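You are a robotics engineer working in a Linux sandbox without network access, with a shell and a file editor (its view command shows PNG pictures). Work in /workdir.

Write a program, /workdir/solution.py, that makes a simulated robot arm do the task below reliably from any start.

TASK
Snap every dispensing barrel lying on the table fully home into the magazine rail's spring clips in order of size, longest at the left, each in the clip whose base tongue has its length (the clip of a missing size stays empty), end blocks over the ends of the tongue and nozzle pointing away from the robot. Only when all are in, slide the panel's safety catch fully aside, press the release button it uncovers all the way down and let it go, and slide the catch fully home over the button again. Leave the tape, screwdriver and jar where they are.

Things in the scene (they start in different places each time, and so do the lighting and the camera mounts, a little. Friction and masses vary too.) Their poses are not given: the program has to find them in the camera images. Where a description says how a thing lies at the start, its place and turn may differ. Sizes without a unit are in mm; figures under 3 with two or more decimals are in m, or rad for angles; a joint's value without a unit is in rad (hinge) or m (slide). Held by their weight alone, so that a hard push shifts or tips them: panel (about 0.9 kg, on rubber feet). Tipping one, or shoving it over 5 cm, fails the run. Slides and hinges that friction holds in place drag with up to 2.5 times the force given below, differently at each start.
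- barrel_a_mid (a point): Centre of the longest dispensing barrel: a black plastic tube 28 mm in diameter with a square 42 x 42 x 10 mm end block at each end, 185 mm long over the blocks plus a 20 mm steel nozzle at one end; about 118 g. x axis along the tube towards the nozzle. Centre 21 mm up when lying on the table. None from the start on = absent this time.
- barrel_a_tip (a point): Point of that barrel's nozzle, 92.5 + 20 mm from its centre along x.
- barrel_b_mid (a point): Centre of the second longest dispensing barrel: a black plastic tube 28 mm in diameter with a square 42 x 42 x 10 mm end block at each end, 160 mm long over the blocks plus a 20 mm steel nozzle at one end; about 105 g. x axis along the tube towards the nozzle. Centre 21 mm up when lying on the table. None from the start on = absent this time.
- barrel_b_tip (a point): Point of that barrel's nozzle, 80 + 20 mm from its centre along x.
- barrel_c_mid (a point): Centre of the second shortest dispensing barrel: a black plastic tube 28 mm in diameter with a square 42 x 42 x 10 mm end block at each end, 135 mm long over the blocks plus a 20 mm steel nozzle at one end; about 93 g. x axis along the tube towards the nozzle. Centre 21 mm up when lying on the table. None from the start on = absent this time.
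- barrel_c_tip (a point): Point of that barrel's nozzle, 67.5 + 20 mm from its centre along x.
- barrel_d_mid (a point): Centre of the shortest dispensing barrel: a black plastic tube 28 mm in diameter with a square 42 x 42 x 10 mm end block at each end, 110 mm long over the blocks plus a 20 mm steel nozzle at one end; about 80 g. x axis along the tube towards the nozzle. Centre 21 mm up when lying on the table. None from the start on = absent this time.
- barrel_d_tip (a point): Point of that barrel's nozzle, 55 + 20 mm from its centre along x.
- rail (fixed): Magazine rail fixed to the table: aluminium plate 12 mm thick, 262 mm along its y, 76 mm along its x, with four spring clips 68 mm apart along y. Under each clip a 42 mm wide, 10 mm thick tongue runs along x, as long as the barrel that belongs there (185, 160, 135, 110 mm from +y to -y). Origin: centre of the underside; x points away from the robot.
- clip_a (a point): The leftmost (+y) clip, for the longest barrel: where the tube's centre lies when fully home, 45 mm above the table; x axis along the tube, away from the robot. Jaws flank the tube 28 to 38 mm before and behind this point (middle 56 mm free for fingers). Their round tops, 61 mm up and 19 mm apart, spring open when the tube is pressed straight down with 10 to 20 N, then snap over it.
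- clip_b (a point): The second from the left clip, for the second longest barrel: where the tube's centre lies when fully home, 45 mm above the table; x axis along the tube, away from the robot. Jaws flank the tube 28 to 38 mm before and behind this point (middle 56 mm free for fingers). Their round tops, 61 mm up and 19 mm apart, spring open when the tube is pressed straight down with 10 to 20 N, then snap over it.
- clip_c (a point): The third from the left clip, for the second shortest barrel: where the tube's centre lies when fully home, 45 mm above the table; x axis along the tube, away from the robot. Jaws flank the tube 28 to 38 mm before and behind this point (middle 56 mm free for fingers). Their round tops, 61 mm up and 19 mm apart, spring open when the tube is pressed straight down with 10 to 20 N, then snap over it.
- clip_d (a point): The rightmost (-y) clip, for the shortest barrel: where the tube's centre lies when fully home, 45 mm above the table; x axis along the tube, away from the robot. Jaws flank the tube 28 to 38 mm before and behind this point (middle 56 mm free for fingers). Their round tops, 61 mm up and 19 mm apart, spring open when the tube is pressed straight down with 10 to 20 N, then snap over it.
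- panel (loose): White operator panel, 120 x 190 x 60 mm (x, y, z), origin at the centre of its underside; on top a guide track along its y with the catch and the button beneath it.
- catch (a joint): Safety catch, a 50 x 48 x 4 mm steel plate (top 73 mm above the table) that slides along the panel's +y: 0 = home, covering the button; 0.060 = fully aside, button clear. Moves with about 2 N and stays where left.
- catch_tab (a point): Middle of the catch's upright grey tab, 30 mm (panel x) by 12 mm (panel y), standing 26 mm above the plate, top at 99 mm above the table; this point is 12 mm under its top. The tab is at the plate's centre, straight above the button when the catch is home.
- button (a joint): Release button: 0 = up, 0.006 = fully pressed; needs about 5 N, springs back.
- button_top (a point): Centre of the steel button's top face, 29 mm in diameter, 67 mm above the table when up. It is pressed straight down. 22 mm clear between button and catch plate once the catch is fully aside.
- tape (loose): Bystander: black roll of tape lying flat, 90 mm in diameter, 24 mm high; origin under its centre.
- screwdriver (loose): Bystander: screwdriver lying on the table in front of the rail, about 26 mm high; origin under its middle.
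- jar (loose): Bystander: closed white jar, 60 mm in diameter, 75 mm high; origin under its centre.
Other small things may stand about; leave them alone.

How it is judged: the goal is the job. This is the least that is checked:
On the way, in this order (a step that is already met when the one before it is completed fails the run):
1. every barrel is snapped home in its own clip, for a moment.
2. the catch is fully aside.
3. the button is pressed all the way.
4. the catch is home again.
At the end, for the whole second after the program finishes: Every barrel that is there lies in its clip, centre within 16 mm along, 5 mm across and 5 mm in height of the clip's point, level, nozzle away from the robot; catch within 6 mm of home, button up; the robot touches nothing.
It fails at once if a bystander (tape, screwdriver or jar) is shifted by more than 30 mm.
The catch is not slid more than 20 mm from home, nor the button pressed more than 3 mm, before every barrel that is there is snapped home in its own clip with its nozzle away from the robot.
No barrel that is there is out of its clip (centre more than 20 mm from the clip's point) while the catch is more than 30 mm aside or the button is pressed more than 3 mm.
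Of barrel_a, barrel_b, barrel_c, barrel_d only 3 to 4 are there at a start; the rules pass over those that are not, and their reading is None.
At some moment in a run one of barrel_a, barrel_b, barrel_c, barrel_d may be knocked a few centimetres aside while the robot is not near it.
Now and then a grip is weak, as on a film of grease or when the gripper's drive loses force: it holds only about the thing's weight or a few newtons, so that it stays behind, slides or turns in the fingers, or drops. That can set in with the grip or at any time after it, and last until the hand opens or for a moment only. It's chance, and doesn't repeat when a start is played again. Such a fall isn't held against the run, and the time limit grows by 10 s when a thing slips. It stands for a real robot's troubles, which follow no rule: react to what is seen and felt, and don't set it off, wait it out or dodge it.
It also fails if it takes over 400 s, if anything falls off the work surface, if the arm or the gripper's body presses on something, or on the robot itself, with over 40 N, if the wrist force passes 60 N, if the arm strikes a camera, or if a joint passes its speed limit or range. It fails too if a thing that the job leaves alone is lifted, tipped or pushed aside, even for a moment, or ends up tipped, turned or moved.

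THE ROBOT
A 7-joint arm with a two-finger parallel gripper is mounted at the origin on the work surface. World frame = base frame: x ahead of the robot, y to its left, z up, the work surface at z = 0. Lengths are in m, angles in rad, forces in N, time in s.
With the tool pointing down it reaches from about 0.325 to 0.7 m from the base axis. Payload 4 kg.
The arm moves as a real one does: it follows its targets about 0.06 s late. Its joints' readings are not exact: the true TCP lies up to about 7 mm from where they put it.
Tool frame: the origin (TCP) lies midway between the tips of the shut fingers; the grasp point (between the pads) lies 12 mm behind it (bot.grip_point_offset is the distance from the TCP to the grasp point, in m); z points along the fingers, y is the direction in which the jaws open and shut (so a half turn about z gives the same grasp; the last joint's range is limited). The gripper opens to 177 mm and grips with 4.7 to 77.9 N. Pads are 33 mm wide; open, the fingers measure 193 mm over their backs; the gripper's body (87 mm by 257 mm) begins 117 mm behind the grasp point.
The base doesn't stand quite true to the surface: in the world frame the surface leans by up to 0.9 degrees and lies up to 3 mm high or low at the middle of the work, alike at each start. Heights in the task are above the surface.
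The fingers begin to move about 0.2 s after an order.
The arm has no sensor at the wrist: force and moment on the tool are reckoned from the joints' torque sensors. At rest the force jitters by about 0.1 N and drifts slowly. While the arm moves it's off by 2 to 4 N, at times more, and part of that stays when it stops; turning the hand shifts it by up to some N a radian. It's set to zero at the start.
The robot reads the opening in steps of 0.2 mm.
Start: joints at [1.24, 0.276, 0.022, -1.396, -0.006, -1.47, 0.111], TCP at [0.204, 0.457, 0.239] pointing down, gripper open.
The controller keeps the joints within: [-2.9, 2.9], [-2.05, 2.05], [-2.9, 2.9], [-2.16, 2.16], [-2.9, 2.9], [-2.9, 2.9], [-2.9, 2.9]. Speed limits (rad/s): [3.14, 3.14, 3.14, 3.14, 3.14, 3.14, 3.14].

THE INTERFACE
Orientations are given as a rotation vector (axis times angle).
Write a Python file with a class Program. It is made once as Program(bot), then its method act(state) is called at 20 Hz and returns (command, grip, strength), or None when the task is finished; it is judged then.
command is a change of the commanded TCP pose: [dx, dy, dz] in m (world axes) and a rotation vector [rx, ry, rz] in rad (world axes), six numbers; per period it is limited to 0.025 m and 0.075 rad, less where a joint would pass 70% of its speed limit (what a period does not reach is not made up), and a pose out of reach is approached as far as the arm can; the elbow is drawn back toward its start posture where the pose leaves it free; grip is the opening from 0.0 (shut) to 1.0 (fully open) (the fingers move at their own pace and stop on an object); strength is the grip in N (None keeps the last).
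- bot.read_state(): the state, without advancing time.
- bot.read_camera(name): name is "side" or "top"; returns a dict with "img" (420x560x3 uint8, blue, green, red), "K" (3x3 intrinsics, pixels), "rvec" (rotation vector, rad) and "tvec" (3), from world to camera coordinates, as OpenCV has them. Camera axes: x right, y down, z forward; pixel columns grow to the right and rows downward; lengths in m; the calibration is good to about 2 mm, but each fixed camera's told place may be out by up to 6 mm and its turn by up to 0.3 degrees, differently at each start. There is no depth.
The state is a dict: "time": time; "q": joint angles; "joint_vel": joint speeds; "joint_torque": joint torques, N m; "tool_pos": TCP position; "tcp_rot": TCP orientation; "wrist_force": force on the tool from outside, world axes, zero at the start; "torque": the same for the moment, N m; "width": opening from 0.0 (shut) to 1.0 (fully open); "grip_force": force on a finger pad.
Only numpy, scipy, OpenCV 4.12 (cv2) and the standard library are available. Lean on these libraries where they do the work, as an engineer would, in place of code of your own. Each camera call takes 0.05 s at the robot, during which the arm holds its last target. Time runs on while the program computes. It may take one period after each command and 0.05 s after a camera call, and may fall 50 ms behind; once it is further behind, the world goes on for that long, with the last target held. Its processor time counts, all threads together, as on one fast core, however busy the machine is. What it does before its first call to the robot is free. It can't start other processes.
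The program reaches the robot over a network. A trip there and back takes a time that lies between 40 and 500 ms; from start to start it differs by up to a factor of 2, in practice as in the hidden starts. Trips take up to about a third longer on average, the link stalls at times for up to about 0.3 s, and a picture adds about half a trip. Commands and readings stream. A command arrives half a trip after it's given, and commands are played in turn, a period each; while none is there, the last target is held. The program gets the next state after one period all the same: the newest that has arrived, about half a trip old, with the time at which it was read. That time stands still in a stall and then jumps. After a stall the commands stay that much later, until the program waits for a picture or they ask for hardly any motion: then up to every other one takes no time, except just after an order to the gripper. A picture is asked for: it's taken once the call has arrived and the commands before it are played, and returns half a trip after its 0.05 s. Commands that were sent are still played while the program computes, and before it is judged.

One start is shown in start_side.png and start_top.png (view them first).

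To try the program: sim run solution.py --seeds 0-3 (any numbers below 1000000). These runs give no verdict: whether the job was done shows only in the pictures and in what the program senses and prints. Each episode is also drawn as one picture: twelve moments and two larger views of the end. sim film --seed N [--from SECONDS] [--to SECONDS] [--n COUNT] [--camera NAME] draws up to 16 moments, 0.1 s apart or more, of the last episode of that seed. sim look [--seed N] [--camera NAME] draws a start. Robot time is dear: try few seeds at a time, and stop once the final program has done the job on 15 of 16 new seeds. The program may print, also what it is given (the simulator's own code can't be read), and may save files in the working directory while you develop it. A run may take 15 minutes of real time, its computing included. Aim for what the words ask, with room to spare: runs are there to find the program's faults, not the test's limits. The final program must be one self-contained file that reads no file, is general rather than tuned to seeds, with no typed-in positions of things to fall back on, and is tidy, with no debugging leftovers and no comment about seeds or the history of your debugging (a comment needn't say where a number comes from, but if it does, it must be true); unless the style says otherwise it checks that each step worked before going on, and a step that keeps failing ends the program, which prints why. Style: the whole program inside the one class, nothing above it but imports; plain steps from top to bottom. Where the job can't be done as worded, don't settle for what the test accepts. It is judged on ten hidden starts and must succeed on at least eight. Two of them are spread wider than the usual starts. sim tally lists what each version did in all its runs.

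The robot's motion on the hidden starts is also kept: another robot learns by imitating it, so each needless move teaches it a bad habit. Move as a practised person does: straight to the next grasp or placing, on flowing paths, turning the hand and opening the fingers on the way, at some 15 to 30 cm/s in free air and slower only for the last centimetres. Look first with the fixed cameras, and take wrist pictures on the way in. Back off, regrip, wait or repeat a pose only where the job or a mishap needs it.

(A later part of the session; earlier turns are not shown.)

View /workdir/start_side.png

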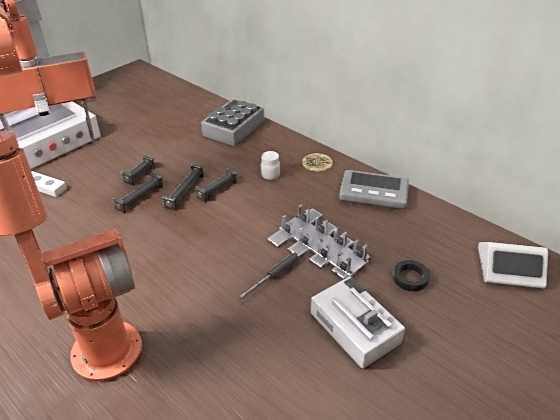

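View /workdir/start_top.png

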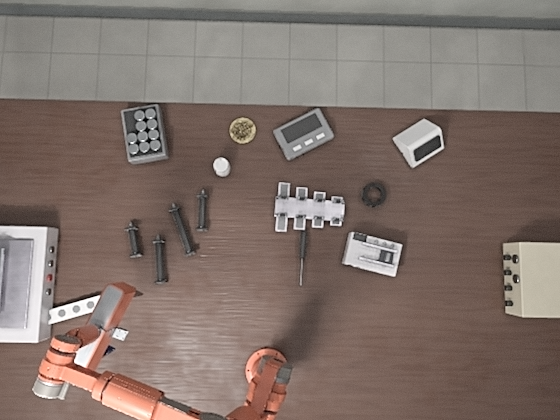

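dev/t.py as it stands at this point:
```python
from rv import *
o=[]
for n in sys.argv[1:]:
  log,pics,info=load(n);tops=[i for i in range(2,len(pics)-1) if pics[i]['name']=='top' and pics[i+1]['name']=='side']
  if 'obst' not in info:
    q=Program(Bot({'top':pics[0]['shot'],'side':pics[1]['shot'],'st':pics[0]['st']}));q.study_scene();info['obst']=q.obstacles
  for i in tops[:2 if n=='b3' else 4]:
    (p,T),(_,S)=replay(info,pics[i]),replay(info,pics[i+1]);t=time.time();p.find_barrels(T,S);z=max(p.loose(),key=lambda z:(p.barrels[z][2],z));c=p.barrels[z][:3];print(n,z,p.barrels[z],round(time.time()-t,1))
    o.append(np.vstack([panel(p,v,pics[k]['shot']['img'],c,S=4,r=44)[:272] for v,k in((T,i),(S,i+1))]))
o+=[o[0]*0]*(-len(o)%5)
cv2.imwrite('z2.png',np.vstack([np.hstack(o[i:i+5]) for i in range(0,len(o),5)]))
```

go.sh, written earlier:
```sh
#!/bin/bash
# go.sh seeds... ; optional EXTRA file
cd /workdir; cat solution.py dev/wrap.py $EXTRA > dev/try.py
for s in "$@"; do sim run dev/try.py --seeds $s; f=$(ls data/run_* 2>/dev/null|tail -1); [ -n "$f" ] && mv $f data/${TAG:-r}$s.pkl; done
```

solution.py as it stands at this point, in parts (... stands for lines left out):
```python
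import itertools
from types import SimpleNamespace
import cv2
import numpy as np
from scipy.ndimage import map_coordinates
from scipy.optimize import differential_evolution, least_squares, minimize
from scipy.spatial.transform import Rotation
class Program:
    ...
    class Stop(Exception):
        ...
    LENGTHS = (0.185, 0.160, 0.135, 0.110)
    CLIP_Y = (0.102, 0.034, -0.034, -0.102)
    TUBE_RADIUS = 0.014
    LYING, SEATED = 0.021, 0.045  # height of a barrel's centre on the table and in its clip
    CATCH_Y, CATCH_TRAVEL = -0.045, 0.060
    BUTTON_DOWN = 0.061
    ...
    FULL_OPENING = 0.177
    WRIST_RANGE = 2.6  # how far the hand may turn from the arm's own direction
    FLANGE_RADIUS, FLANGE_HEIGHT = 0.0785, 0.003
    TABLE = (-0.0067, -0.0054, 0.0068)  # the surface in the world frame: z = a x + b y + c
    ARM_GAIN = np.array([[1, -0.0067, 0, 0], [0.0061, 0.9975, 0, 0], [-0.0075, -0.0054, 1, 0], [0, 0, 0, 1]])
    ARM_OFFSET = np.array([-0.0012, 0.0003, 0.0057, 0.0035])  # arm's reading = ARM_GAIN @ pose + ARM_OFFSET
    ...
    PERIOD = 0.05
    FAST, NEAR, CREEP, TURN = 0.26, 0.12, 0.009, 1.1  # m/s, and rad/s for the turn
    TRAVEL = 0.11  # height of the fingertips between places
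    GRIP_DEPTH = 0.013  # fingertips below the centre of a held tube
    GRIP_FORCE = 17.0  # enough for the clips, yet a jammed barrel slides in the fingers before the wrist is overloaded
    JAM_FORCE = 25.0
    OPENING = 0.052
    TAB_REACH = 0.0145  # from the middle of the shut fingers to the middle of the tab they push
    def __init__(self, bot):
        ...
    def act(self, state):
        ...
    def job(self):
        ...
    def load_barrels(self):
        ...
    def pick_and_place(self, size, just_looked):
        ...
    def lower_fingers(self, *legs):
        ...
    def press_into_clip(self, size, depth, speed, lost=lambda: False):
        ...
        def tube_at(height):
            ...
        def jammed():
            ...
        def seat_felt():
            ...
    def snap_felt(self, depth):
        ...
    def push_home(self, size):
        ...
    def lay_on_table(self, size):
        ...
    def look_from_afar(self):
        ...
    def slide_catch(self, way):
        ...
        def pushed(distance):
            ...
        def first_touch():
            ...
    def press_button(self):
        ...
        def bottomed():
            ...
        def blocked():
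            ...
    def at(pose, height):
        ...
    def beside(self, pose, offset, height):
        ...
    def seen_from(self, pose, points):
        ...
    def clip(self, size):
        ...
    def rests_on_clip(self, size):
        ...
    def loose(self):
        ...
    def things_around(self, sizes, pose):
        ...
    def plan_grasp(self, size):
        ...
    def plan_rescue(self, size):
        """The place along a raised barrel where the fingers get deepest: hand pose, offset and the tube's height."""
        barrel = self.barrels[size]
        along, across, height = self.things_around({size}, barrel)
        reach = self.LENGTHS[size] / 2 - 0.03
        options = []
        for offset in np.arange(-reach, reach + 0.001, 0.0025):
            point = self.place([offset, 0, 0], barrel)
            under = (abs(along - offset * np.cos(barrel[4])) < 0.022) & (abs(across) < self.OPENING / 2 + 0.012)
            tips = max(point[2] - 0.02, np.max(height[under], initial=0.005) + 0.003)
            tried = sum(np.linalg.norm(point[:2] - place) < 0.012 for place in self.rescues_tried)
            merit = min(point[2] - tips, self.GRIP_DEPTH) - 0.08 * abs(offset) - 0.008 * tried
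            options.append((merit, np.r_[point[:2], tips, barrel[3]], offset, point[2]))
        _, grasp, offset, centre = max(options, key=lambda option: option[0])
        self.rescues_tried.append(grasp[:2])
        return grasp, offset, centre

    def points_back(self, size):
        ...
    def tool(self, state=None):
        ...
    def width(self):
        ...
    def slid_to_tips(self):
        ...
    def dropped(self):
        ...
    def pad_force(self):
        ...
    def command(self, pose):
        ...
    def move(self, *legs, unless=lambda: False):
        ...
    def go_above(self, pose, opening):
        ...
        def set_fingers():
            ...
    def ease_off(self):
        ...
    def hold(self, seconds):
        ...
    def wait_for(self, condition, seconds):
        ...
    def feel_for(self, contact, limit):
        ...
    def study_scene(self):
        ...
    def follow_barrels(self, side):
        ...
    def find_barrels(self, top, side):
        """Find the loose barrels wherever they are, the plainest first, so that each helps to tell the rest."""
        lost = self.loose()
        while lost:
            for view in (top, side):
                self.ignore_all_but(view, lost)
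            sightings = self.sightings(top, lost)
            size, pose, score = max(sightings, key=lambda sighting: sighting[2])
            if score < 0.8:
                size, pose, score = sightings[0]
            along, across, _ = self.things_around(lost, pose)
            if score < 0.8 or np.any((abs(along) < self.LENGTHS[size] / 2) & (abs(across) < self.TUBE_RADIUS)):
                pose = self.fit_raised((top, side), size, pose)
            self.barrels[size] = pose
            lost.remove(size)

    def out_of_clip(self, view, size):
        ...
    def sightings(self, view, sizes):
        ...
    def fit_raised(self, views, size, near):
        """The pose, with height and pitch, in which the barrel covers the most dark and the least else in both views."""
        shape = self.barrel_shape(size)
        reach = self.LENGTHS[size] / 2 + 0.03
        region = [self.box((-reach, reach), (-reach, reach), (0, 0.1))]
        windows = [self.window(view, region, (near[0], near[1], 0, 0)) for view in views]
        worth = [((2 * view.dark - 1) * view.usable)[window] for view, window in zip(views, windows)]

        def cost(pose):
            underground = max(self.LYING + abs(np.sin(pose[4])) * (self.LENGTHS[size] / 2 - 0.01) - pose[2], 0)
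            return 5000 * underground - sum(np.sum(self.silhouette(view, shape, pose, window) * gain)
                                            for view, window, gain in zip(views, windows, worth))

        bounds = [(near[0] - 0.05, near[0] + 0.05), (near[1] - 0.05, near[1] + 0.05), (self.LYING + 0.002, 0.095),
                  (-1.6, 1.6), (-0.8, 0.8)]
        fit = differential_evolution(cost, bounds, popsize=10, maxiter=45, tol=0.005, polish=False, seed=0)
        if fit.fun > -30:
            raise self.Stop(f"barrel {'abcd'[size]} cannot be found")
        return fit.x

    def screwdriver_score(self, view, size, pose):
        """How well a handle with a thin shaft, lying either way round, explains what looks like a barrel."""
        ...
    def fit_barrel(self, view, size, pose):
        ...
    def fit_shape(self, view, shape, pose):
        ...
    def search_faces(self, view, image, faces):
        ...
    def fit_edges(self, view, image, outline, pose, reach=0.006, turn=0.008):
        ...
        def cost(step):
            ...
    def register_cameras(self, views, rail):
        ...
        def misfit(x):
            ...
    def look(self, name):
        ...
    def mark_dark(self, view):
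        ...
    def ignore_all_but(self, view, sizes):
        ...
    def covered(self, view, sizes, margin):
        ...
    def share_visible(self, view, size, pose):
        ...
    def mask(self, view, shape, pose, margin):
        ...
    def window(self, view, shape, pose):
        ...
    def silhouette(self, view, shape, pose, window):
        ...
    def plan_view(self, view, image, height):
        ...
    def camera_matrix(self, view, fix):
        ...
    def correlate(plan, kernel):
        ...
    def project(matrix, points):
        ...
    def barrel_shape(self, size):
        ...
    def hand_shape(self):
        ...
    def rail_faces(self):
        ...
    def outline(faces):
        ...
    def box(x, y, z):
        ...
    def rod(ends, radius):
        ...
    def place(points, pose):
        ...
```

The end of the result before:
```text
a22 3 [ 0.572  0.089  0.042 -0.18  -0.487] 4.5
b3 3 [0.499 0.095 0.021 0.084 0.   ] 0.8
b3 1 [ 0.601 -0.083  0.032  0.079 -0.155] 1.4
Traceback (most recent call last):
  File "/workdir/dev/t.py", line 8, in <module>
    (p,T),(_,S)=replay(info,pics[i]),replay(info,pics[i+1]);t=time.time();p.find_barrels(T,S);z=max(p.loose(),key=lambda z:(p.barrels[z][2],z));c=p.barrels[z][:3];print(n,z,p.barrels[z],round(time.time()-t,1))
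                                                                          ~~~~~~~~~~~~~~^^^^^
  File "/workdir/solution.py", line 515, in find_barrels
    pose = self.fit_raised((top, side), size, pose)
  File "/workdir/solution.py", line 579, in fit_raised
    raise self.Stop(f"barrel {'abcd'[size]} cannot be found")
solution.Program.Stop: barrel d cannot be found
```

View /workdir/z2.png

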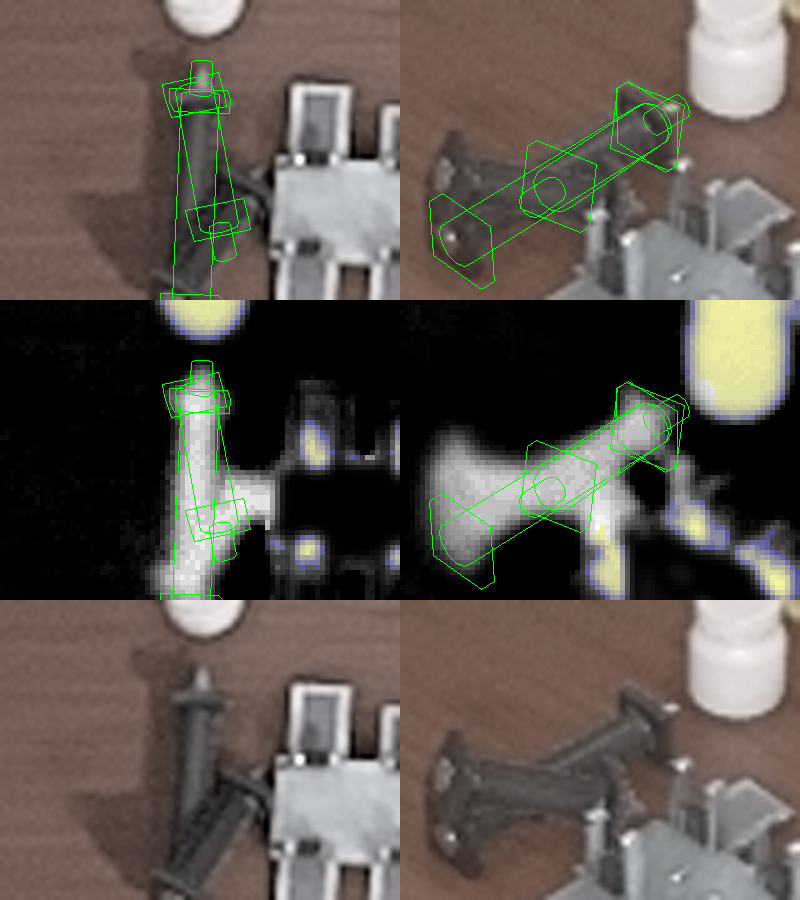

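```bash
cd /workdir; python3 - <<'E'
s=open('solution.py').read()
def B(a,b,new):
    global s
    i=s.index(a);j=s.index(b,i);s=s[:i]+new+s[j:]
B("        worth = [","        bounds = [",'''
        def cost(pose):
            total = 5000 * max(self.LYING + abs(np.sin(pose[4])) * (self.LENGTHS[size] / 2 - 0.01) - pose[2], 0)
            for view, window in zip(views, windows):
                drawn = 0.7 * self.silhouette(view, shape, pose, window)
                total += np.sum(drawn * (drawn - 2 * view.dark[window]) * view.usable[window])
            return total

''')
s=s.replace("in which the barrel covers the most dark and the least else in both views","in which the barrel explains the most of what is dark in both views").replace("fit.fun > -30","fit.fun > -25")
s=s.replace("        if fit.fun","        print(fit.fun,fit.nfev)\n        if fit.fun")
open('solution.py','w').write(s)
E
python3 dev/t.py a22 b3 b8 a5; sed -i '/print(fit.fun/d' solution.py
```

View /workdir/z2.png

```text
-454.9033203125 1300
-132.5909423828125 1200
a22 3 [ 0.569  0.088  0.043 -0.589 -0.42 ] 5.7
b3 3 [0.499 0.095 0.021 0.084 0.   ] 1.1
-508.72747802734375 1150
b3 1 [ 0.599 -0.086  0.034  0.038 -0.117] 1.7
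-263.4469909667969 1300
b8 3 [ 0.489 -0.03   0.05  -0.213  0.549] 2.2
-412.3405456542969 1150
b8 3 [ 0.49  -0.028  0.028  0.068 -0.144] 2.7
-341.82293701171875 1300
b8 2 [ 0.427  0.008  0.046 -0.109  0.398] 1.7
-340.1070556640625 1300
b8 1 [ 0.514 -0.029  0.033  0.087 -0.14 ] 1.4
a5 3 [0.602 0.108 0.021 0.208 0.   ] 0.8
-583.1515502929688 1400
a5 0 [ 0.56   0.022  0.048 -0.009 -0.082] 1.6
```

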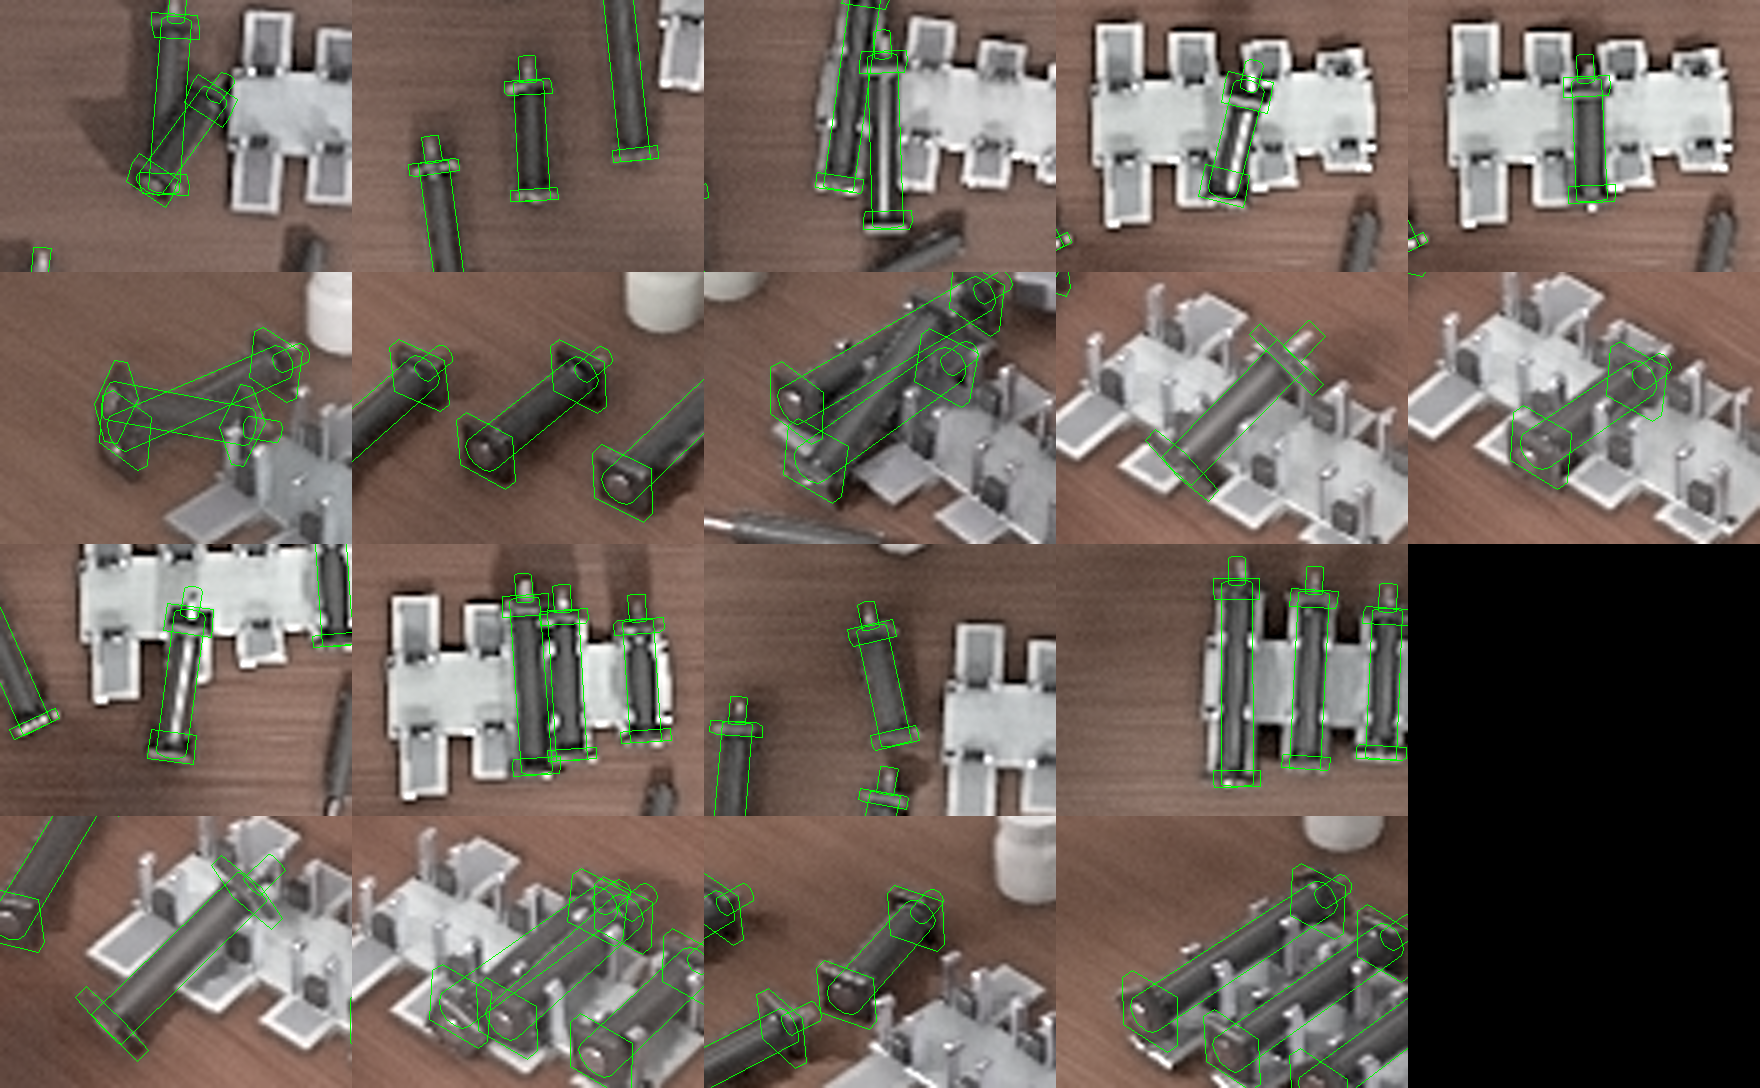

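```bash
cd /workdir; mk(){ cat dev/inj.py > dev/i_$1.py; echo "    PLAN=$2;KNOCK=$3" >> dev/i_$1.py; }
mk a "{3:('drop',.3,1)}" "{}"; mk b "{}" "{2:[0,0,0,3.1416,0]}"
EXTRA=dev/i_a.py TAG=c dev/go.sh 22; EXTRA=dev/i_b.py TAG=c dev/go.sh 19
```

```text
seed 22: ran (100.14 s, 18.18 s of it while the program computed)
  peaks (forces smoothed over 0.04 s; joint_speed as a share of its limit): {'wrist_N': 5.95, 'joint_speed': 0.18}
  printed:
    t0.0 INJECT 3 ('drop', 0.3, 1)
    Barrel d slid in the fingers
    Barrel d slipped out of the fingers
    Standing back to look for the barrels
    t11.0 moved 1 [ 0.603  0.094  0.021 -0.041  0.   ] [ 0.602  0.098  0.033 -0.071 -0.17 ]
    t11.0 moved 3 [0.575 0.191 0.021 0.303 0.   ] [ 0.572  0.088  0.044 -0.493 -0.477]
    Laying barrel d back on the table
    Standing back to look for the barrels
    t22.2 moved 3 [ 0.572  0.088  0.044 -0.493 -0.477] [ 0.565  0.09   0.042 -0.51  -0.447]
    Laying barrel d back on the table
    Standing back to look for the barrels
    t32.5 moved 1 [ 0.601  0.099  0.034 -0.033 -0.174] [ 0.598  0.1    0.033 -0.046 -0.177]
    t32.5 moved 3 [ 0.565  0.09   0.042 -0.51  -0.447] [ 0.562  0.089  0.043 -0.497 -0.436]
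    Laying barrel d back on the table
    Standing back to look for the barrels
    t44.1 moved 1 [ 0.598  0.1    0.033 -0.046 -0.177] [ 0.601  0.102  0.021 -0.051  0.   ]
    Laying barrel d back on the table
    Standing back to look for the barrels
    t58.2 moved 1 [ 0.601  0.102  0.021 -0.051  0.   ] [ 0.599  0.098  0.032 -0.028 -0.154]
    Laying barrel d back on the table
    Standing back to look for the barrels
    t69.8 moved 1 [ 0.599  0.098  0.032 -0.028 -0.154] [ 0.6    0.102  0.033 -0.056 -0.171]
    t69.8 moved 3 [ 0.563  0.087  0.041 -0.44  -0.435] [ 0.562  0.092  0.043 -0.542 -0.416]
    Laying barrel d back on the table
    Standing back to look for the barrels
    Laying barrel d back on the table
    Standing back to look for the barrels
    t94.6 moved 1 [ 0.599  0.101  0.033 -0.069 -0.168] [ 0.602  0.118  0.032 -0.162 -0.156]
    t94.6 moved 3 [ 0.562  0.092  0.043 -0.488 -0.461] [ 0.564  0.112  0.044 -0.505 -0.531]
    Stopped: barrel d would not go into its clip
seed 22 drawn, picture: /workdir/pics/film_52_22.png
1 run
seed 19: ran (89.46 s, 0.97 s of it while the program computed)
  peaks (forces smoothed over 0.04 s; joint_speed as a share of its limit): {'wrist_N': 24.85, 'joint_speed': 0.47}
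  printed:
    true 2 [0.581 0.185 0.021 0.135 0.   ]
    t10.9 snap True peak 5.6 low -7.3 seat 41.7 F [-4.7  1.7  9.2]
    Laying barrel c back on the table
    Standing back to look for the barrels
    t32.7 moved 2 [0.581 0.185 0.021 3.276 0.   ] [0.571 0.185 0.021 2.919 0.   ]
      clip 3 False vis 0.90 sc 0.93 [0.4 0.9]
    Laying barrel c back on the table
    Standing back to look for the barrels
      clip 3 False vis 0.90 sc 0.93 [0.1 0.8]
    t65.6 snap True peak 6.0 low -4.9 seat 42.8 F [-0.2  0.3  7.7]
    t73.5 snap True peak 4.5 low -5.7 seat 44.1 F [-0.9 -1.9  6.5]
      clip 0 False vis 0.77 sc 0.93 [3. 0.]
      clip 2 False vis 0.88 sc 0.94 [3.8 1.3]
      clip 3 False vis 0.90 sc 0.94 [-0.6  1.4]
    t80.3 catch touch -5.0 drag 3.3 stop 53.7 end 54.7 F 4.9
      button z 61.4 F 9.1
    t87.1 catch touch 1.5 drag 3.2 stop 61.6 end 65.7 F 7.8
    Done: 3 barrels snapped in, button pressed, catch home
seed 19 drawn, picture: /workdir/pics/film_53_19.png
1 run
```

```bash
cd /workdir; python3 - <<'E'
s=open('solution.py').read()
def R(a,b,n=1):
    global s
    assert s.count(a)==n,a
    s=s.replace(a,b)
R("if score < 0.8 or np.any(","if score < 0.65 or np.any(")
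R('''            tips = max(point[2] - 0.02, np.max(height[under], initial=0.005) + 0.003)
''','''            room = point[2] - np.max(height[under], initial=0.0)
''')
R("merit = min(point[2] - tips, self.GRIP_DEPTH) -","merit = min(room, 0.016) -")
R("np.r_[point[:2], tips, barrel[3]]","np.r_[point[:2], max(point[2] - 0.016, 0.008), barrel[3]]")
R("The place along a raised barrel where the fingers get deepest","The place along a barrel with the most room for the fingers")
open('solution.py','w').write(s)
E
EXTRA=dev/i_a.py TAG=c dev/go.sh 22
```

```text
seed 22: ran (65.68 s, 1.64 s of it while the program computed)
  peaks (forces smoothed over 0.04 s; joint_speed as a share of its limit): {'wrist_N': 19.56, 'joint_speed': 0.2}
  printed:
    t0.0 INJECT 3 ('drop', 0.3, 1)
    Barrel d slid in the fingers
    Barrel d slipped out of the fingers
    Standing back to look for the barrels
    t11.2 moved 1 [ 0.603  0.094  0.021 -0.041  0.   ] [ 0.606  0.115  0.021 -0.202  0.   ]
    t11.2 moved 3 [0.575 0.191 0.021 0.303 0.   ] [0.563 0.073 0.021 0.167 0.   ]
    A finger met something on its way down
    t25.3 snap True peak 9.3 low -3.3 seat 43.0 F [-3.9  3.5  6.2]
    t34.6 snap True peak 9.6 low -1.0 seat 43.1 F [0.1 5.9 7.2]
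    t41.7 snap True peak 8.5 low -2.7 seat 45.0 F [0.3 2.9 7.2]
    t50.6 snap True peak 8.8 low -3.9 seat 44.2 F [-3.2  7.   6.6]
      clip 0 False vis 0.84 sc 0.86 [-1.4  1.4]
      clip 1 False vis 0.85 sc 0.87 [-1.1  2.3]
      clip 2 False vis 0.84 sc 0.83 [1.6 1.9]
      clip 3 False vis 0.84 sc 0.89 [0.5 1.8]
    t57.1 catch touch -2.0 drag 2.8 stop 56.7 end 57.7 F 4.1
      button z 61.3 F 8.2
    t63.4 catch touch 1.6 drag 2.8 stop 61.5 end 61.9 F 4.2
    Done: 4 barrels snapped in, button pressed, catch home
seed 22 drawn, picture: /workdir/pics/film_54_22.png
1 run
```

```bash
cd /workdir; sed -n 1,500p solution.py; awk 'length>120{print FILENAME": "FNR": "length}' solution.py; wc -l solution.py
```

```text
import itertools
from types import SimpleNamespace

import cv2
import numpy as np
from scipy.ndimage import map_coordinates
from scipy.optimize import differential_evolution, least_squares, minimize
from scipy.spatial.transform import Rotation


class Program:
    """Snaps the barrels into the rail, then works the panel's catch and button.

    A pose is (x, y, height above the table, yaw), with a pitch added for a barrel.
    Barrels are known by their size: 0 is the longest, 3 the shortest.
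    """

    class Stop(Exception):
        """A step keeps failing, or the job cannot go on."""

    # The things.
    LENGTHS = (0.185, 0.160, 0.135, 0.110)
    CLIP_Y = (0.102, 0.034, -0.034, -0.102)
    TUBE_RADIUS = 0.014
    LYING, SEATED = 0.021, 0.045  # height of a barrel's centre on the table and in its clip
    CATCH_Y, CATCH_TRAVEL = -0.045, 0.060
    BUTTON_DOWN = 0.061

    # The robot and its calibration.
    FULL_OPENING = 0.177
    WRIST_RANGE = 2.6  # how far the hand may turn from the arm's own direction
    FLANGE_RADIUS, FLANGE_HEIGHT = 0.0785, 0.003
    TABLE = (-0.0067, -0.0054, 0.0068)  # the surface in the world frame: z = a x + b y + c
    ARM_GAIN = np.array([[1, -0.0067, 0, 0], [0.0061, 0.9975, 0, 0], [-0.0075, -0.0054, 1, 0], [0, 0, 0, 1]])
    ARM_OFFSET = np.array([-0.0012, 0.0003, 0.0057, 0.0035])  # arm's reading = ARM_GAIN @ pose + ARM_OFFSET

    # How the hand is used.
    PERIOD = 0.05
    FAST, NEAR, CREEP, TURN = 0.26, 0.12, 0.009, 1.1  # m/s, and rad/s for the turn
    TRAVEL = 0.11  # height of the fingertips between places
    GRIP_DEPTH = 0.013  # fingertips below the centre of a held tube
    GRIP_FORCE = 17.0  # enough for the clips, yet a jammed barrel slides in the fingers before the wrist is overloaded
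    JAM_FORCE = 25.0
    OPENING = 0.052
    TAB_REACH = 0.0145  # from the middle of the shut fingers to the middle of the tab they push

    def __init__(self, bot):
        self.bot = bot
        self.camera_fix = {"top": np.zeros(6), "side": np.zeros(6)}
        self.clutter = {}  # per camera, the pixels of dark things that are no barrels
        self.rail = self.catch = self.obstacles = None
        self.barrels = {}  # size -> pose where it was last seen or put
        self.first_seen = {}
        self.side_bias = {}  # size -> how far the side view's fit lies from the top view's
        self.seated = set()
        self.rescues_tried = []
        self.state = self.goal = self.home = None
        self.opening = self.FULL_OPENING
        self.felt = []  # (hand pose, upward force, pad force) for each period
        self.steps = self.job()

    def act(self, state):
        self.state = state
        self.felt.append((self.tool(), state["wrist_force"][2], self.pad_force()))
        try:
            return next(self.steps, None)
        except self.Stop as reason:
            print("Stopped:", reason)
            return None

    # ------------------------------------------------------------------ the job

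    def job(self):
        # The readings only match the commanded pose once some motion has been ordered.
        for _ in range(2):
            yield np.array([0, 0, 0.0002, 0, 0, 0]), 1.0, self.GRIP_FORCE
        self.study_scene()
        self.goal = self.home = self.tool(self.bot.read_state())

        above_catch = self.beside(self.catch, -self.TAB_REACH - 0.015, 0.125)
        yield from self.load_barrels()
        yield from self.go_above(above_catch, opening=0.0)
        top = self.look("top")
        if any(self.out_of_clip(top, size) for size in self.barrels):
            yield from self.look_from_afar()
            yield from self.load_barrels()
            yield from self.go_above(above_catch, opening=0.0)

        yield from self.slide_catch(+1)
        yield from self.press_button()
        yield from self.slide_catch(-1)
        yield from self.move((self.beside(self.catch, self.TAB_REACH + 0.012, 0.085), 0.08),
                             (self.beside(self.catch, self.TAB_REACH + 0.020, 0.15), self.FAST))
        print("Done:", len(self.seated), "barrels snapped in, button pressed, catch home")

    def load_barrels(self):
        """Shortest first, so that no barrel is carried over the ones already in."""
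        tries = dict.fromkeys(range(4), 0)
        pushed_in_vain = set()
        as_planned = True
        while self.loose():
            size = max(self.loose(), key=lambda size: (self.barrels[size][2], size))  # a fallen one on top goes first
            tries[size] += 1
            if tries[size] > 8:
                raise self.Stop(f"barrel {'abcd'[size]} would not go into its clip")

            if self.barrels[size][2] == self.LYING and not self.points_back(size):
                as_planned = yield from self.pick_and_place(size, just_looked=not as_planned)
            elif self.rests_on_clip(size) and size not in pushed_in_vain:
                as_planned = yield from self.push_home(size)
                pushed_in_vain.add(size)
            else:
                yield from self.lay_on_table(size)
                pushed_in_vain.discard(size)
                as_planned = False
            if not as_planned:
                yield from self.look_from_afar()

    def pick_and_place(self, size, just_looked):
        """One try at taking a barrel from the table to its clip; False if it is then unclear where the barrel is."""
        yield from self.go_above(self.at(self.barrels[size], self.TRAVEL), self.OPENING)
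        unseen = size in self.follow_barrels(self.look("side"))
        if unseen and not just_looked:
            return False

        grasp, self.opening, tight = self.plan_grasp(size)
        above = self.at(grasp, self.TRAVEL)
        yield from self.lower_fingers((above, self.FAST), (self.at(grasp, 0.046), 0.18),
                                      (grasp, self.CREEP if tight else 0.09))
        depth = self.LYING - self.goal[2]
        if depth < 0.004:
            return False
        self.opening = 0.0
        yield from self.hold(0.35)

        self.felt.clear()
        pressed = yield from self.press_into_clip(size, depth, 0.032, self.slid_to_tips)
        if self.slid_to_tips() and not pressed and not self.dropped():
            print(f"Barrel {'abcd'[size]} slid in the fingers")
            depth = 0.0
            pressed = yield from self.press_into_clip(size, depth, self.CREEP, self.dropped)
        if pressed and self.snap_felt(depth):
            self.seated.add(size)
        dropped, jammed = self.dropped(), max(force for _, force, _ in self.felt) > self.JAM_FORCE
        self.opening = self.OPENING
        yield from self.hold(0.25)

        if dropped and size not in self.seated:
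            print(f"Barrel {'abcd'[size]} slipped out of the fingers")
            return np.linalg.norm(self.goal[:2] - grasp[:2]) < 0.08
        self.barrels[size] = np.r_[self.clip(size), 0.0]
        return size in self.seated or not jammed

    def lower_fingers(self, *legs):
        """Bring the open fingers down; if one meets something, stop there and ease off."""
        if not (yield from self.move(*legs, unless=lambda: self.pad_force() > 3)):
            print("A finger met something on its way down")
            yield from self.ease_off()

    def press_into_clip(self, size, depth, speed, lost=lambda: False):
        """Go to the clip and press the tube, whose centre is depth above the fingertips, down until its seat is felt."""
        def tube_at(height):
            return self.at(self.clip(size), height - depth)

        def jammed():
            return self.state["wrist_force"][2] > self.JAM_FORCE

        def seat_felt():
            return self.state["wrist_force"][2] > 6 and self.tool()[2] + depth < self.SEATED + 0.005

        legs = [(tube_at(self.SEATED - 0.0015), speed)]
        elsewhere = np.linalg.norm(self.goal[:2] - self.clip(size)[:2]) > 0.002
        if elsewhere or self.goal[2] + depth > 0.082:
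            legs.insert(0, (tube_at(0.082), self.NEAR))
        if elsewhere:
            legs[:0] = [(self.at(self.goal, self.TRAVEL), 0.2), (self.at(self.clip(size), self.TRAVEL), self.FAST)]
        if (yield from self.move(*legs, unless=lambda: lost() or jammed())):
            return (yield from self.feel_for(seat_felt, tube_at(self.SEATED - 0.006)))
        if jammed():
            yield from self.ease_off()
        return False

    def snap_felt(self, depth):
        """Whether the push rose as the tube passed the jaws' tops and fell again behind them."""
        heights = np.array([pose[2] + depth for pose, _, _ in self.felt])
        forces = np.array([force for _, force, _ in self.felt])
        start = np.argmax(heights)
        heights, forces = heights[start:], forces[start:]
        spreading = forces[(heights > 0.054) & (heights < 0.070)]
        behind = forces[heights <= 0.054]
        return spreading.max(initial=-np.inf) - behind.min(initial=np.inf) > 7

    def push_home(self, size):
        """Press a barrel that lies on or in its clip home with the shut fingertips, which needs no grip."""
        print(f"Pressing barrel {'abcd'[size]} home with the fingertips")
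        yield from self.go_above(self.at(self.clip(size), self.TRAVEL), opening=0.0)
        yield from self.wait_for(lambda: self.width() < 0.003, 1.5)
        if (yield from self.press_into_clip(size, -self.TUBE_RADIUS, self.CREEP)):
            self.seated.add(size)
            self.barrels[size] = np.r_[self.clip(size), 0.0]
        return size in self.seated

    def lay_on_table(self, size):
        """Take a barrel that fell on something, or points back, to where it first lay, to be gripped properly there."""
        print(f"Laying barrel {'abcd'[size]} back on the table")
        grasp, offset, centre = self.plan_rescue(size)
        spot = self.first_seen[size].copy()
        spot[3] = hand_yaw = np.arcsin(np.sin(spot[3]))
        if self.points_back(size):
            grasp[3] -= np.copysign(np.pi, grasp[3])
            hand_yaw = np.arctan2(spot[1], spot[0]) + self.WRIST_RANGE
            spot[3] = hand_yaw - np.pi

        above = self.at(grasp, 0.15)
        yield from self.go_above(above, self.OPENING)
        yield from self.lower_fingers((self.at(grasp, max(centre + 0.022, 0.07)), self.NEAR), (grasp, self.CREEP))
        depth = np.clip(centre - self.goal[2], 0.0, self.GRIP_DEPTH)
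        self.opening = 0.0
        yield from self.hold(1.2)

        if abs(self.width() - 2 * self.TUBE_RADIUS) < 0.005:
            down = np.r_[self.place([offset, 0, 0], spot)[:2], self.LYING + 0.002 - depth, hand_yaw]
            yield from self.move((above, 0.08), (self.at(down, 0.15), self.FAST), (self.at(down, 0.06), self.NEAR),
                                 (down, 0.03), unless=self.dropped)
        self.opening = self.OPENING
        yield from self.hold(0.5)

    def look_from_afar(self):
        """Take the arm out of both cameras' way and find the barrels again."""
        print("Standing back to look for the barrels")
        yield from self.go_above(self.home, self.OPENING)
        top, side = self.look("top"), self.look("side")
        self.find_barrels(top, side)
        unseated = {size for size in self.seated if self.out_of_clip(top, size)}
        if unseated:
            self.seated -= unseated
            self.find_barrels(top, side)

    def slide_catch(self, way):
        """Push the tab along the panel's y (way is +1 or -1) with the shut fingers until the catch meets its stop.

        The fingers sink along the tab all the while: their friction then holds the panel down on its feet.
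        """
        tab = self.catch

        def pushed(distance):
            return self.beside(tab, way * (distance - self.TAB_REACH), max(0.093 - 0.21 * distance, 0.077))

        def first_touch():
            for (before, _, _), (pose, _, force) in zip(self.felt, self.felt[1:]):
                if force > 0.4:
                    free, touching = (way * self.seen_from(tab, p)[1] + self.TAB_REACH for p in (before, pose))
                    return free + min((touching - free) / 2, 0.001)
            return None

        distance, speed, touch = -0.015, 0.0, None
        if self.goal[2] < 0.1:
            yield from self.move((self.at(self.goal, 0.118), self.NEAR), (self.at(pushed(distance), 0.118), 0.2),
                                 (pushed(distance), 0.08))
        else:
            yield from self.move((pushed(distance), 0.08))

        self.felt.clear()
        while touch is None or distance < touch + self.CATCH_TRAVEL:
            touch = first_touch()
            if touch is None and distance > 0.03:
                raise self.Stop("the fingers did not meet the catch's tab")
            if self.pad_force() > 20:
                raise self.Stop("the catch is blocked")
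            wanted = 0.03 if touch is None else np.clip(5 * (touch + self.CATCH_TRAVEL - distance), 0.012, 0.06)
            speed = min(speed + 0.01, wanted)
            distance += speed * self.PERIOD
            yield self.command(pushed(distance))

        drag = np.median([force for _, _, force in self.felt if force > 0.4])
        if not (yield from self.feel_for(lambda: self.pad_force() > 1.25 * drag + 0.6, pushed(distance + 0.015))):
            raise self.Stop("the catch did not reach its stop")
        self.catch = self.beside(tab, self.seen_from(tab, self.goal)[1] + way * self.TAB_REACH, 0.0)

    def press_button(self):
        """Press the button until its stop is felt; the next motion lets it go."""
        def bottomed():
            return self.pad_force() > 8 and self.tool()[2] < self.BUTTON_DOWN + 0.003

        def blocked():
            return self.pad_force() > 6 and self.tool()[2] > self.BUTTON_DOWN + 0.005

        for sideways in (0.0015, 0.005, -0.002):  # the middle between the tracks first
            button = np.r_[self.place([sideways, -self.CATCH_TRAVEL, 0], self.catch), self.catch[3]]
            legs = [(self.at(button, 0.084), self.NEAR), (self.at(button, 0.076), 0.05),
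                    (self.at(button, self.BUTTON_DOWN - 0.001), 0.018)]
            if (yield from self.move(*legs, unless=blocked)):
                if (yield from self.feel_for(bottomed, self.at(button, self.BUTTON_DOWN - 0.004))):
                    return
            yield from self.ease_off()
            yield from self.move((self.at(button, 0.084), self.NEAR))
        raise self.Stop("the button would not go all the way down")

    # ------------------------------------------------------------------ places

    @staticmethod
    def at(pose, height):
        return np.array([pose[0], pose[1], height, pose[3]])

    def beside(self, pose, offset, height):
        """The pose moved along its own y and put at the given height."""
        return np.r_[self.place([0, offset, 0], pose[:4])[:2], height, pose[3]]

    def seen_from(self, pose, points):
        """Points in the level frame of the pose."""
        return self.place(np.asarray(points)[..., :3] - pose[:3], (0, 0, 0, -pose[3]))

    def clip(self, size):
        return self.beside(self.rail, self.CLIP_Y[size], self.SEATED)

    def rests_on_clip(self, size):
        """Whether the barrel lies along its own clip, with its end blocks clear of the jaws and over the tongue."""
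        barrel, clip = self.barrels[size], self.clip(size)
        along, across, _ = self.seen_from(clip, barrel)
        return abs(along) < (0.005 if size == 3 else 0.008) and abs(across) < 0.009 and abs(barrel[3] - clip[3]) < 0.1

    def loose(self):
        return set(self.barrels) - self.seated

    def things_around(self, sizes, pose):
        """Points on top of everything but these barrels, as (along, across, height) for a barrel at the pose."""
        points = [self.obstacles]
        for y in self.CLIP_Y:
            jaws = self.box((-0.038, -0.028, 0.028, 0.038), y + np.array([-0.02, -0.01, 0.01, 0.02]), [0.065])
            points.append(self.place(jaws, self.rail))
        for other in set(self.barrels) - sizes:
            half, radius = self.LENGTHS[other] / 2, self.TUBE_RADIUS
            tube = self.box(np.linspace(-half, half, 30), (-radius, 0, radius), [radius])
            points.append(self.place(np.vstack([tube, *self.barrel_shape(other)]), self.barrels[other]))
        return self.seen_from(self.at(pose, 0.0), np.vstack(points)).T

    def plan_grasp(self, size):
        """Hand pose and opening that keep the fingers off the barrel's neighbours, and whether that is tight."""
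        barrel = self.barrels[size]
        along, across, _ = self.things_around({size}, barrel)
        gaps = [np.min(side * across[(abs(along) < 0.021) & (side * across > 0.01)], initial=1.0) - self.TUBE_RADIUS
                for side in (1, -1)]
        left, right = np.clip((np.array(gaps) - 0.009) / 2, 0.003, self.OPENING / 2 - self.TUBE_RADIUS)
        grasp = self.beside(barrel, (left - right) / 2, self.LYING - self.GRIP_DEPTH)
        return grasp, 2 * self.TUBE_RADIUS + left + right, min(left, right) < 0.006

    def plan_rescue(self, size):
        """The place along a barrel with the most room for the fingers: hand pose, offset and the tube's height."""
        barrel = self.barrels[size]
        along, across, height = self.things_around({size}, barrel)
        reach = self.LENGTHS[size] / 2 - 0.03
        options = []
        for offset in np.arange(-reach, reach + 0.001, 0.0025):
            point = self.place([offset, 0, 0], barrel)
            under = (abs(along - offset * np.cos(barrel[4])) < 0.022) & (abs(across) < self.OPENING / 2 + 0.012)
            room = point[2] - np.max(height[under], initial=0.0)
            tried = sum(np.linalg.norm(point[:2] - place) < 0.012 for place in self.rescues_tried)
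            merit = min(room, 0.016) - 0.08 * abs(offset) - 0.008 * tried
            options.append((merit, np.r_[point[:2], max(point[2] - 0.016, 0.008), barrel[3]], offset, point[2]))
        _, grasp, offset, centre = max(options, key=lambda option: option[0])
        self.rescues_tried.append(grasp[:2])
        return grasp, offset, centre

    def points_back(self, size):
        """Whether the nozzle points so nearly at the robot that the wrist cannot line up with it."""
        x, y, _, yaw, _ = self.barrels[size]
        return abs(yaw - np.arctan2(y, x)) > self.WRIST_RANGE

    # ------------------------------------------------------------------ moving and feeling

    def tool(self, state=None):
        state = state or self.state
        turn = Rotation.from_rotvec(state["tcp_rot"]).as_matrix()
        reading = np.r_[state["tool_pos"], np.arctan2(turn[1, 0], turn[0, 0])]
        return np.linalg.solve(self.ARM_GAIN, reading - self.ARM_OFFSET)

    def width(self):
        return self.state["width"] * self.FULL_OPENING

    def slid_to_tips(self):
        """Whether the pads have lost the tube's widest line; it can then no longer slide back up between them."""
        return self.width() < 0.0271

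    def dropped(self):
        return self.width() < 0.022

    def pad_force(self):
        """The push on fingers that hold nothing; the robot reports the mean of the two."""
        return 2 * self.state["grip_force"]

    def command(self, pose):
        change = self.ARM_GAIN @ (pose - self.goal)
        self.goal = np.array(pose)
        return np.r_[change[:3], 0, 0, change[3]], self.opening / self.FULL_OPENING, self.GRIP_FORCE

    def move(self, *legs, unless=lambda: False):
        """One smooth motion through legs of (pose, speed), with rounded corners; False if it was broken off."""
        poses, times = [self.goal], [0.0]
        for pose, speed in legs:
            change = pose - poses[-1]
            times.append(times[-1] + max(np.linalg.norm(change[:3]) / speed, abs(change[3]) / self.TURN, 1e-6))
            poses.append(pose)
        window = np.hanning(10)[1:-1]
        ticks = np.arange(2 - len(window), np.ceil(times[-1] / self.PERIOD) + len(window)) * self.PERIOD
        path = [np.convolve(np.interp(ticks, times, axis), window / window.sum(), "valid") for axis in np.array(poses).T]
        for pose in np.array(path).T:
            if unless():
                return False
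            yield self.command(pose)
        return True

    def go_above(self, pose, opening):
        """Rise clear of everything and travel to the pose, setting the fingers on the way."""
        def set_fingers():
            if self.goal[2] > 0.095:
                self.opening = opening
            return False

        clear = max(self.goal[2], min(pose[2], 0.125))
        yield from self.move((self.at(self.goal, clear), 0.2), (pose, self.FAST), unless=set_fingers)

    def ease_off(self):
        """Go back to just above where the hand was when it felt the push."""
        yield self.command(self.at(self.goal, self.tool()[2]))
        yield from self.move((self.at(self.goal, self.goal[2] + 0.001), self.NEAR))

    def hold(self, seconds):
        yield from self.wait_for(lambda: False, seconds)

    def wait_for(self, condition, seconds):
        for _ in range(round(seconds / self.PERIOD)):
            if condition():
                return True
            yield self.command(self.goal)
        return condition()

    def feel_for(self, contact, limit):
        """Wait for the readings to show the contact; if they don't, creep on towards the limit until they do."""
        if (yield from self.wait_for(contact, 0.6)):
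            return True
        if not (yield from self.move((limit, self.CREEP), unless=contact)):
            return True
        return (yield from self.wait_for(contact, 0.8))

    # ------------------------------------------------------------------ finding the things

    def study_scene(self):
        top, side = self.look("top"), self.look("side")

        rail = self.search_faces(top, top.neutral, self.rail_faces())
        rail, contrast = self.fit_edges(top, top.light, self.outline(self.rail_faces()), rail)
        if contrast < 0.3:
            raise self.Stop("the rail cannot be found")
        self.rail = self.register_cameras((top, side), rail)

        lid = [((-0.060, 0.060), (-0.095, 0.095), 0.060)]
        plate = [((-0.0215, 0.0215), (-0.024, 0.024), 0.073)]  # the dark part of the catch between the tracks
        panel = self.search_faces(top, top.neutral * top.light, lid)
        panel, _ = self.fit_edges(top, top.light, self.outline(lid), panel, reach=0.009)
        self.catch, contrast = self.fit_edges(top, -top.light, self.outline(plate),
                                              self.beside(panel, self.CATCH_Y, 0.0), turn=0)
        if contrast < 0.3:
            raise self.Stop("the panel's catch cannot be found")

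        for view in (top, side):
            self.mark_dark(view)
        scores = {}
        for size, pose, score in self.sightings(top, range(4)):
            if score > scores.get(size, 0.8) and score > self.screwdriver_score(top, size, pose) + 0.07:
                self.barrels[size], scores[size] = pose, score
        if len(self.barrels) < 3:
            raise self.Stop("fewer than three barrels can be found")

        for view in (top, side):
            self.clutter[view.name] = (view.dark > 0.35) & ~self.covered(view, self.barrels, 4) & ~view.robot
        plan, cells = self.plan_view(top, top.grey * ~self.covered(top, self.barrels, 3) * ~top.robot, 0.012)
        self.obstacles = cells[plan > 0.65]
        self.first_seen = dict(self.barrels)
        for size, pose in self.barrels.items():
            self.ignore_all_but(side, {size})
            bias = self.fit_barrel(side, size, pose)[0] - pose
            self.side_bias[size] = bias * (np.linalg.norm(bias[:2]) < 0.012)

    def follow_barrels(self, side):
        """Follow the barrels on the table in the side view, should one have been knocked; returns those not seen."""
        lost = set()
        for size in self.loose():
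            pose = self.barrels[size]
            self.ignore_all_but(side, {size})
            if pose[2] == self.LYING and self.share_visible(side, size, pose) > 0.5:
                seen, score = self.fit_barrel(side, size, pose)
                shift = seen - pose - self.side_bias[size]
                if score < 0.62 or np.linalg.norm(shift[:2]) > 0.006 or abs(shift[3]) > 0.08:
                    lost.add(size)
        if lost:
            self.ignore_all_but(side, lost)
            for size, pose, score in sorted(self.sightings(side, lost), key=lambda sighting: -sighting[2]):
                if size in lost and score > 0.76:
                    self.barrels[size] = pose - self.side_bias[size]
                    lost.remove(size)
solution.py: 161: 121
solution.py: 405: 121
solution.py: 587: 122
818 solution.py
```

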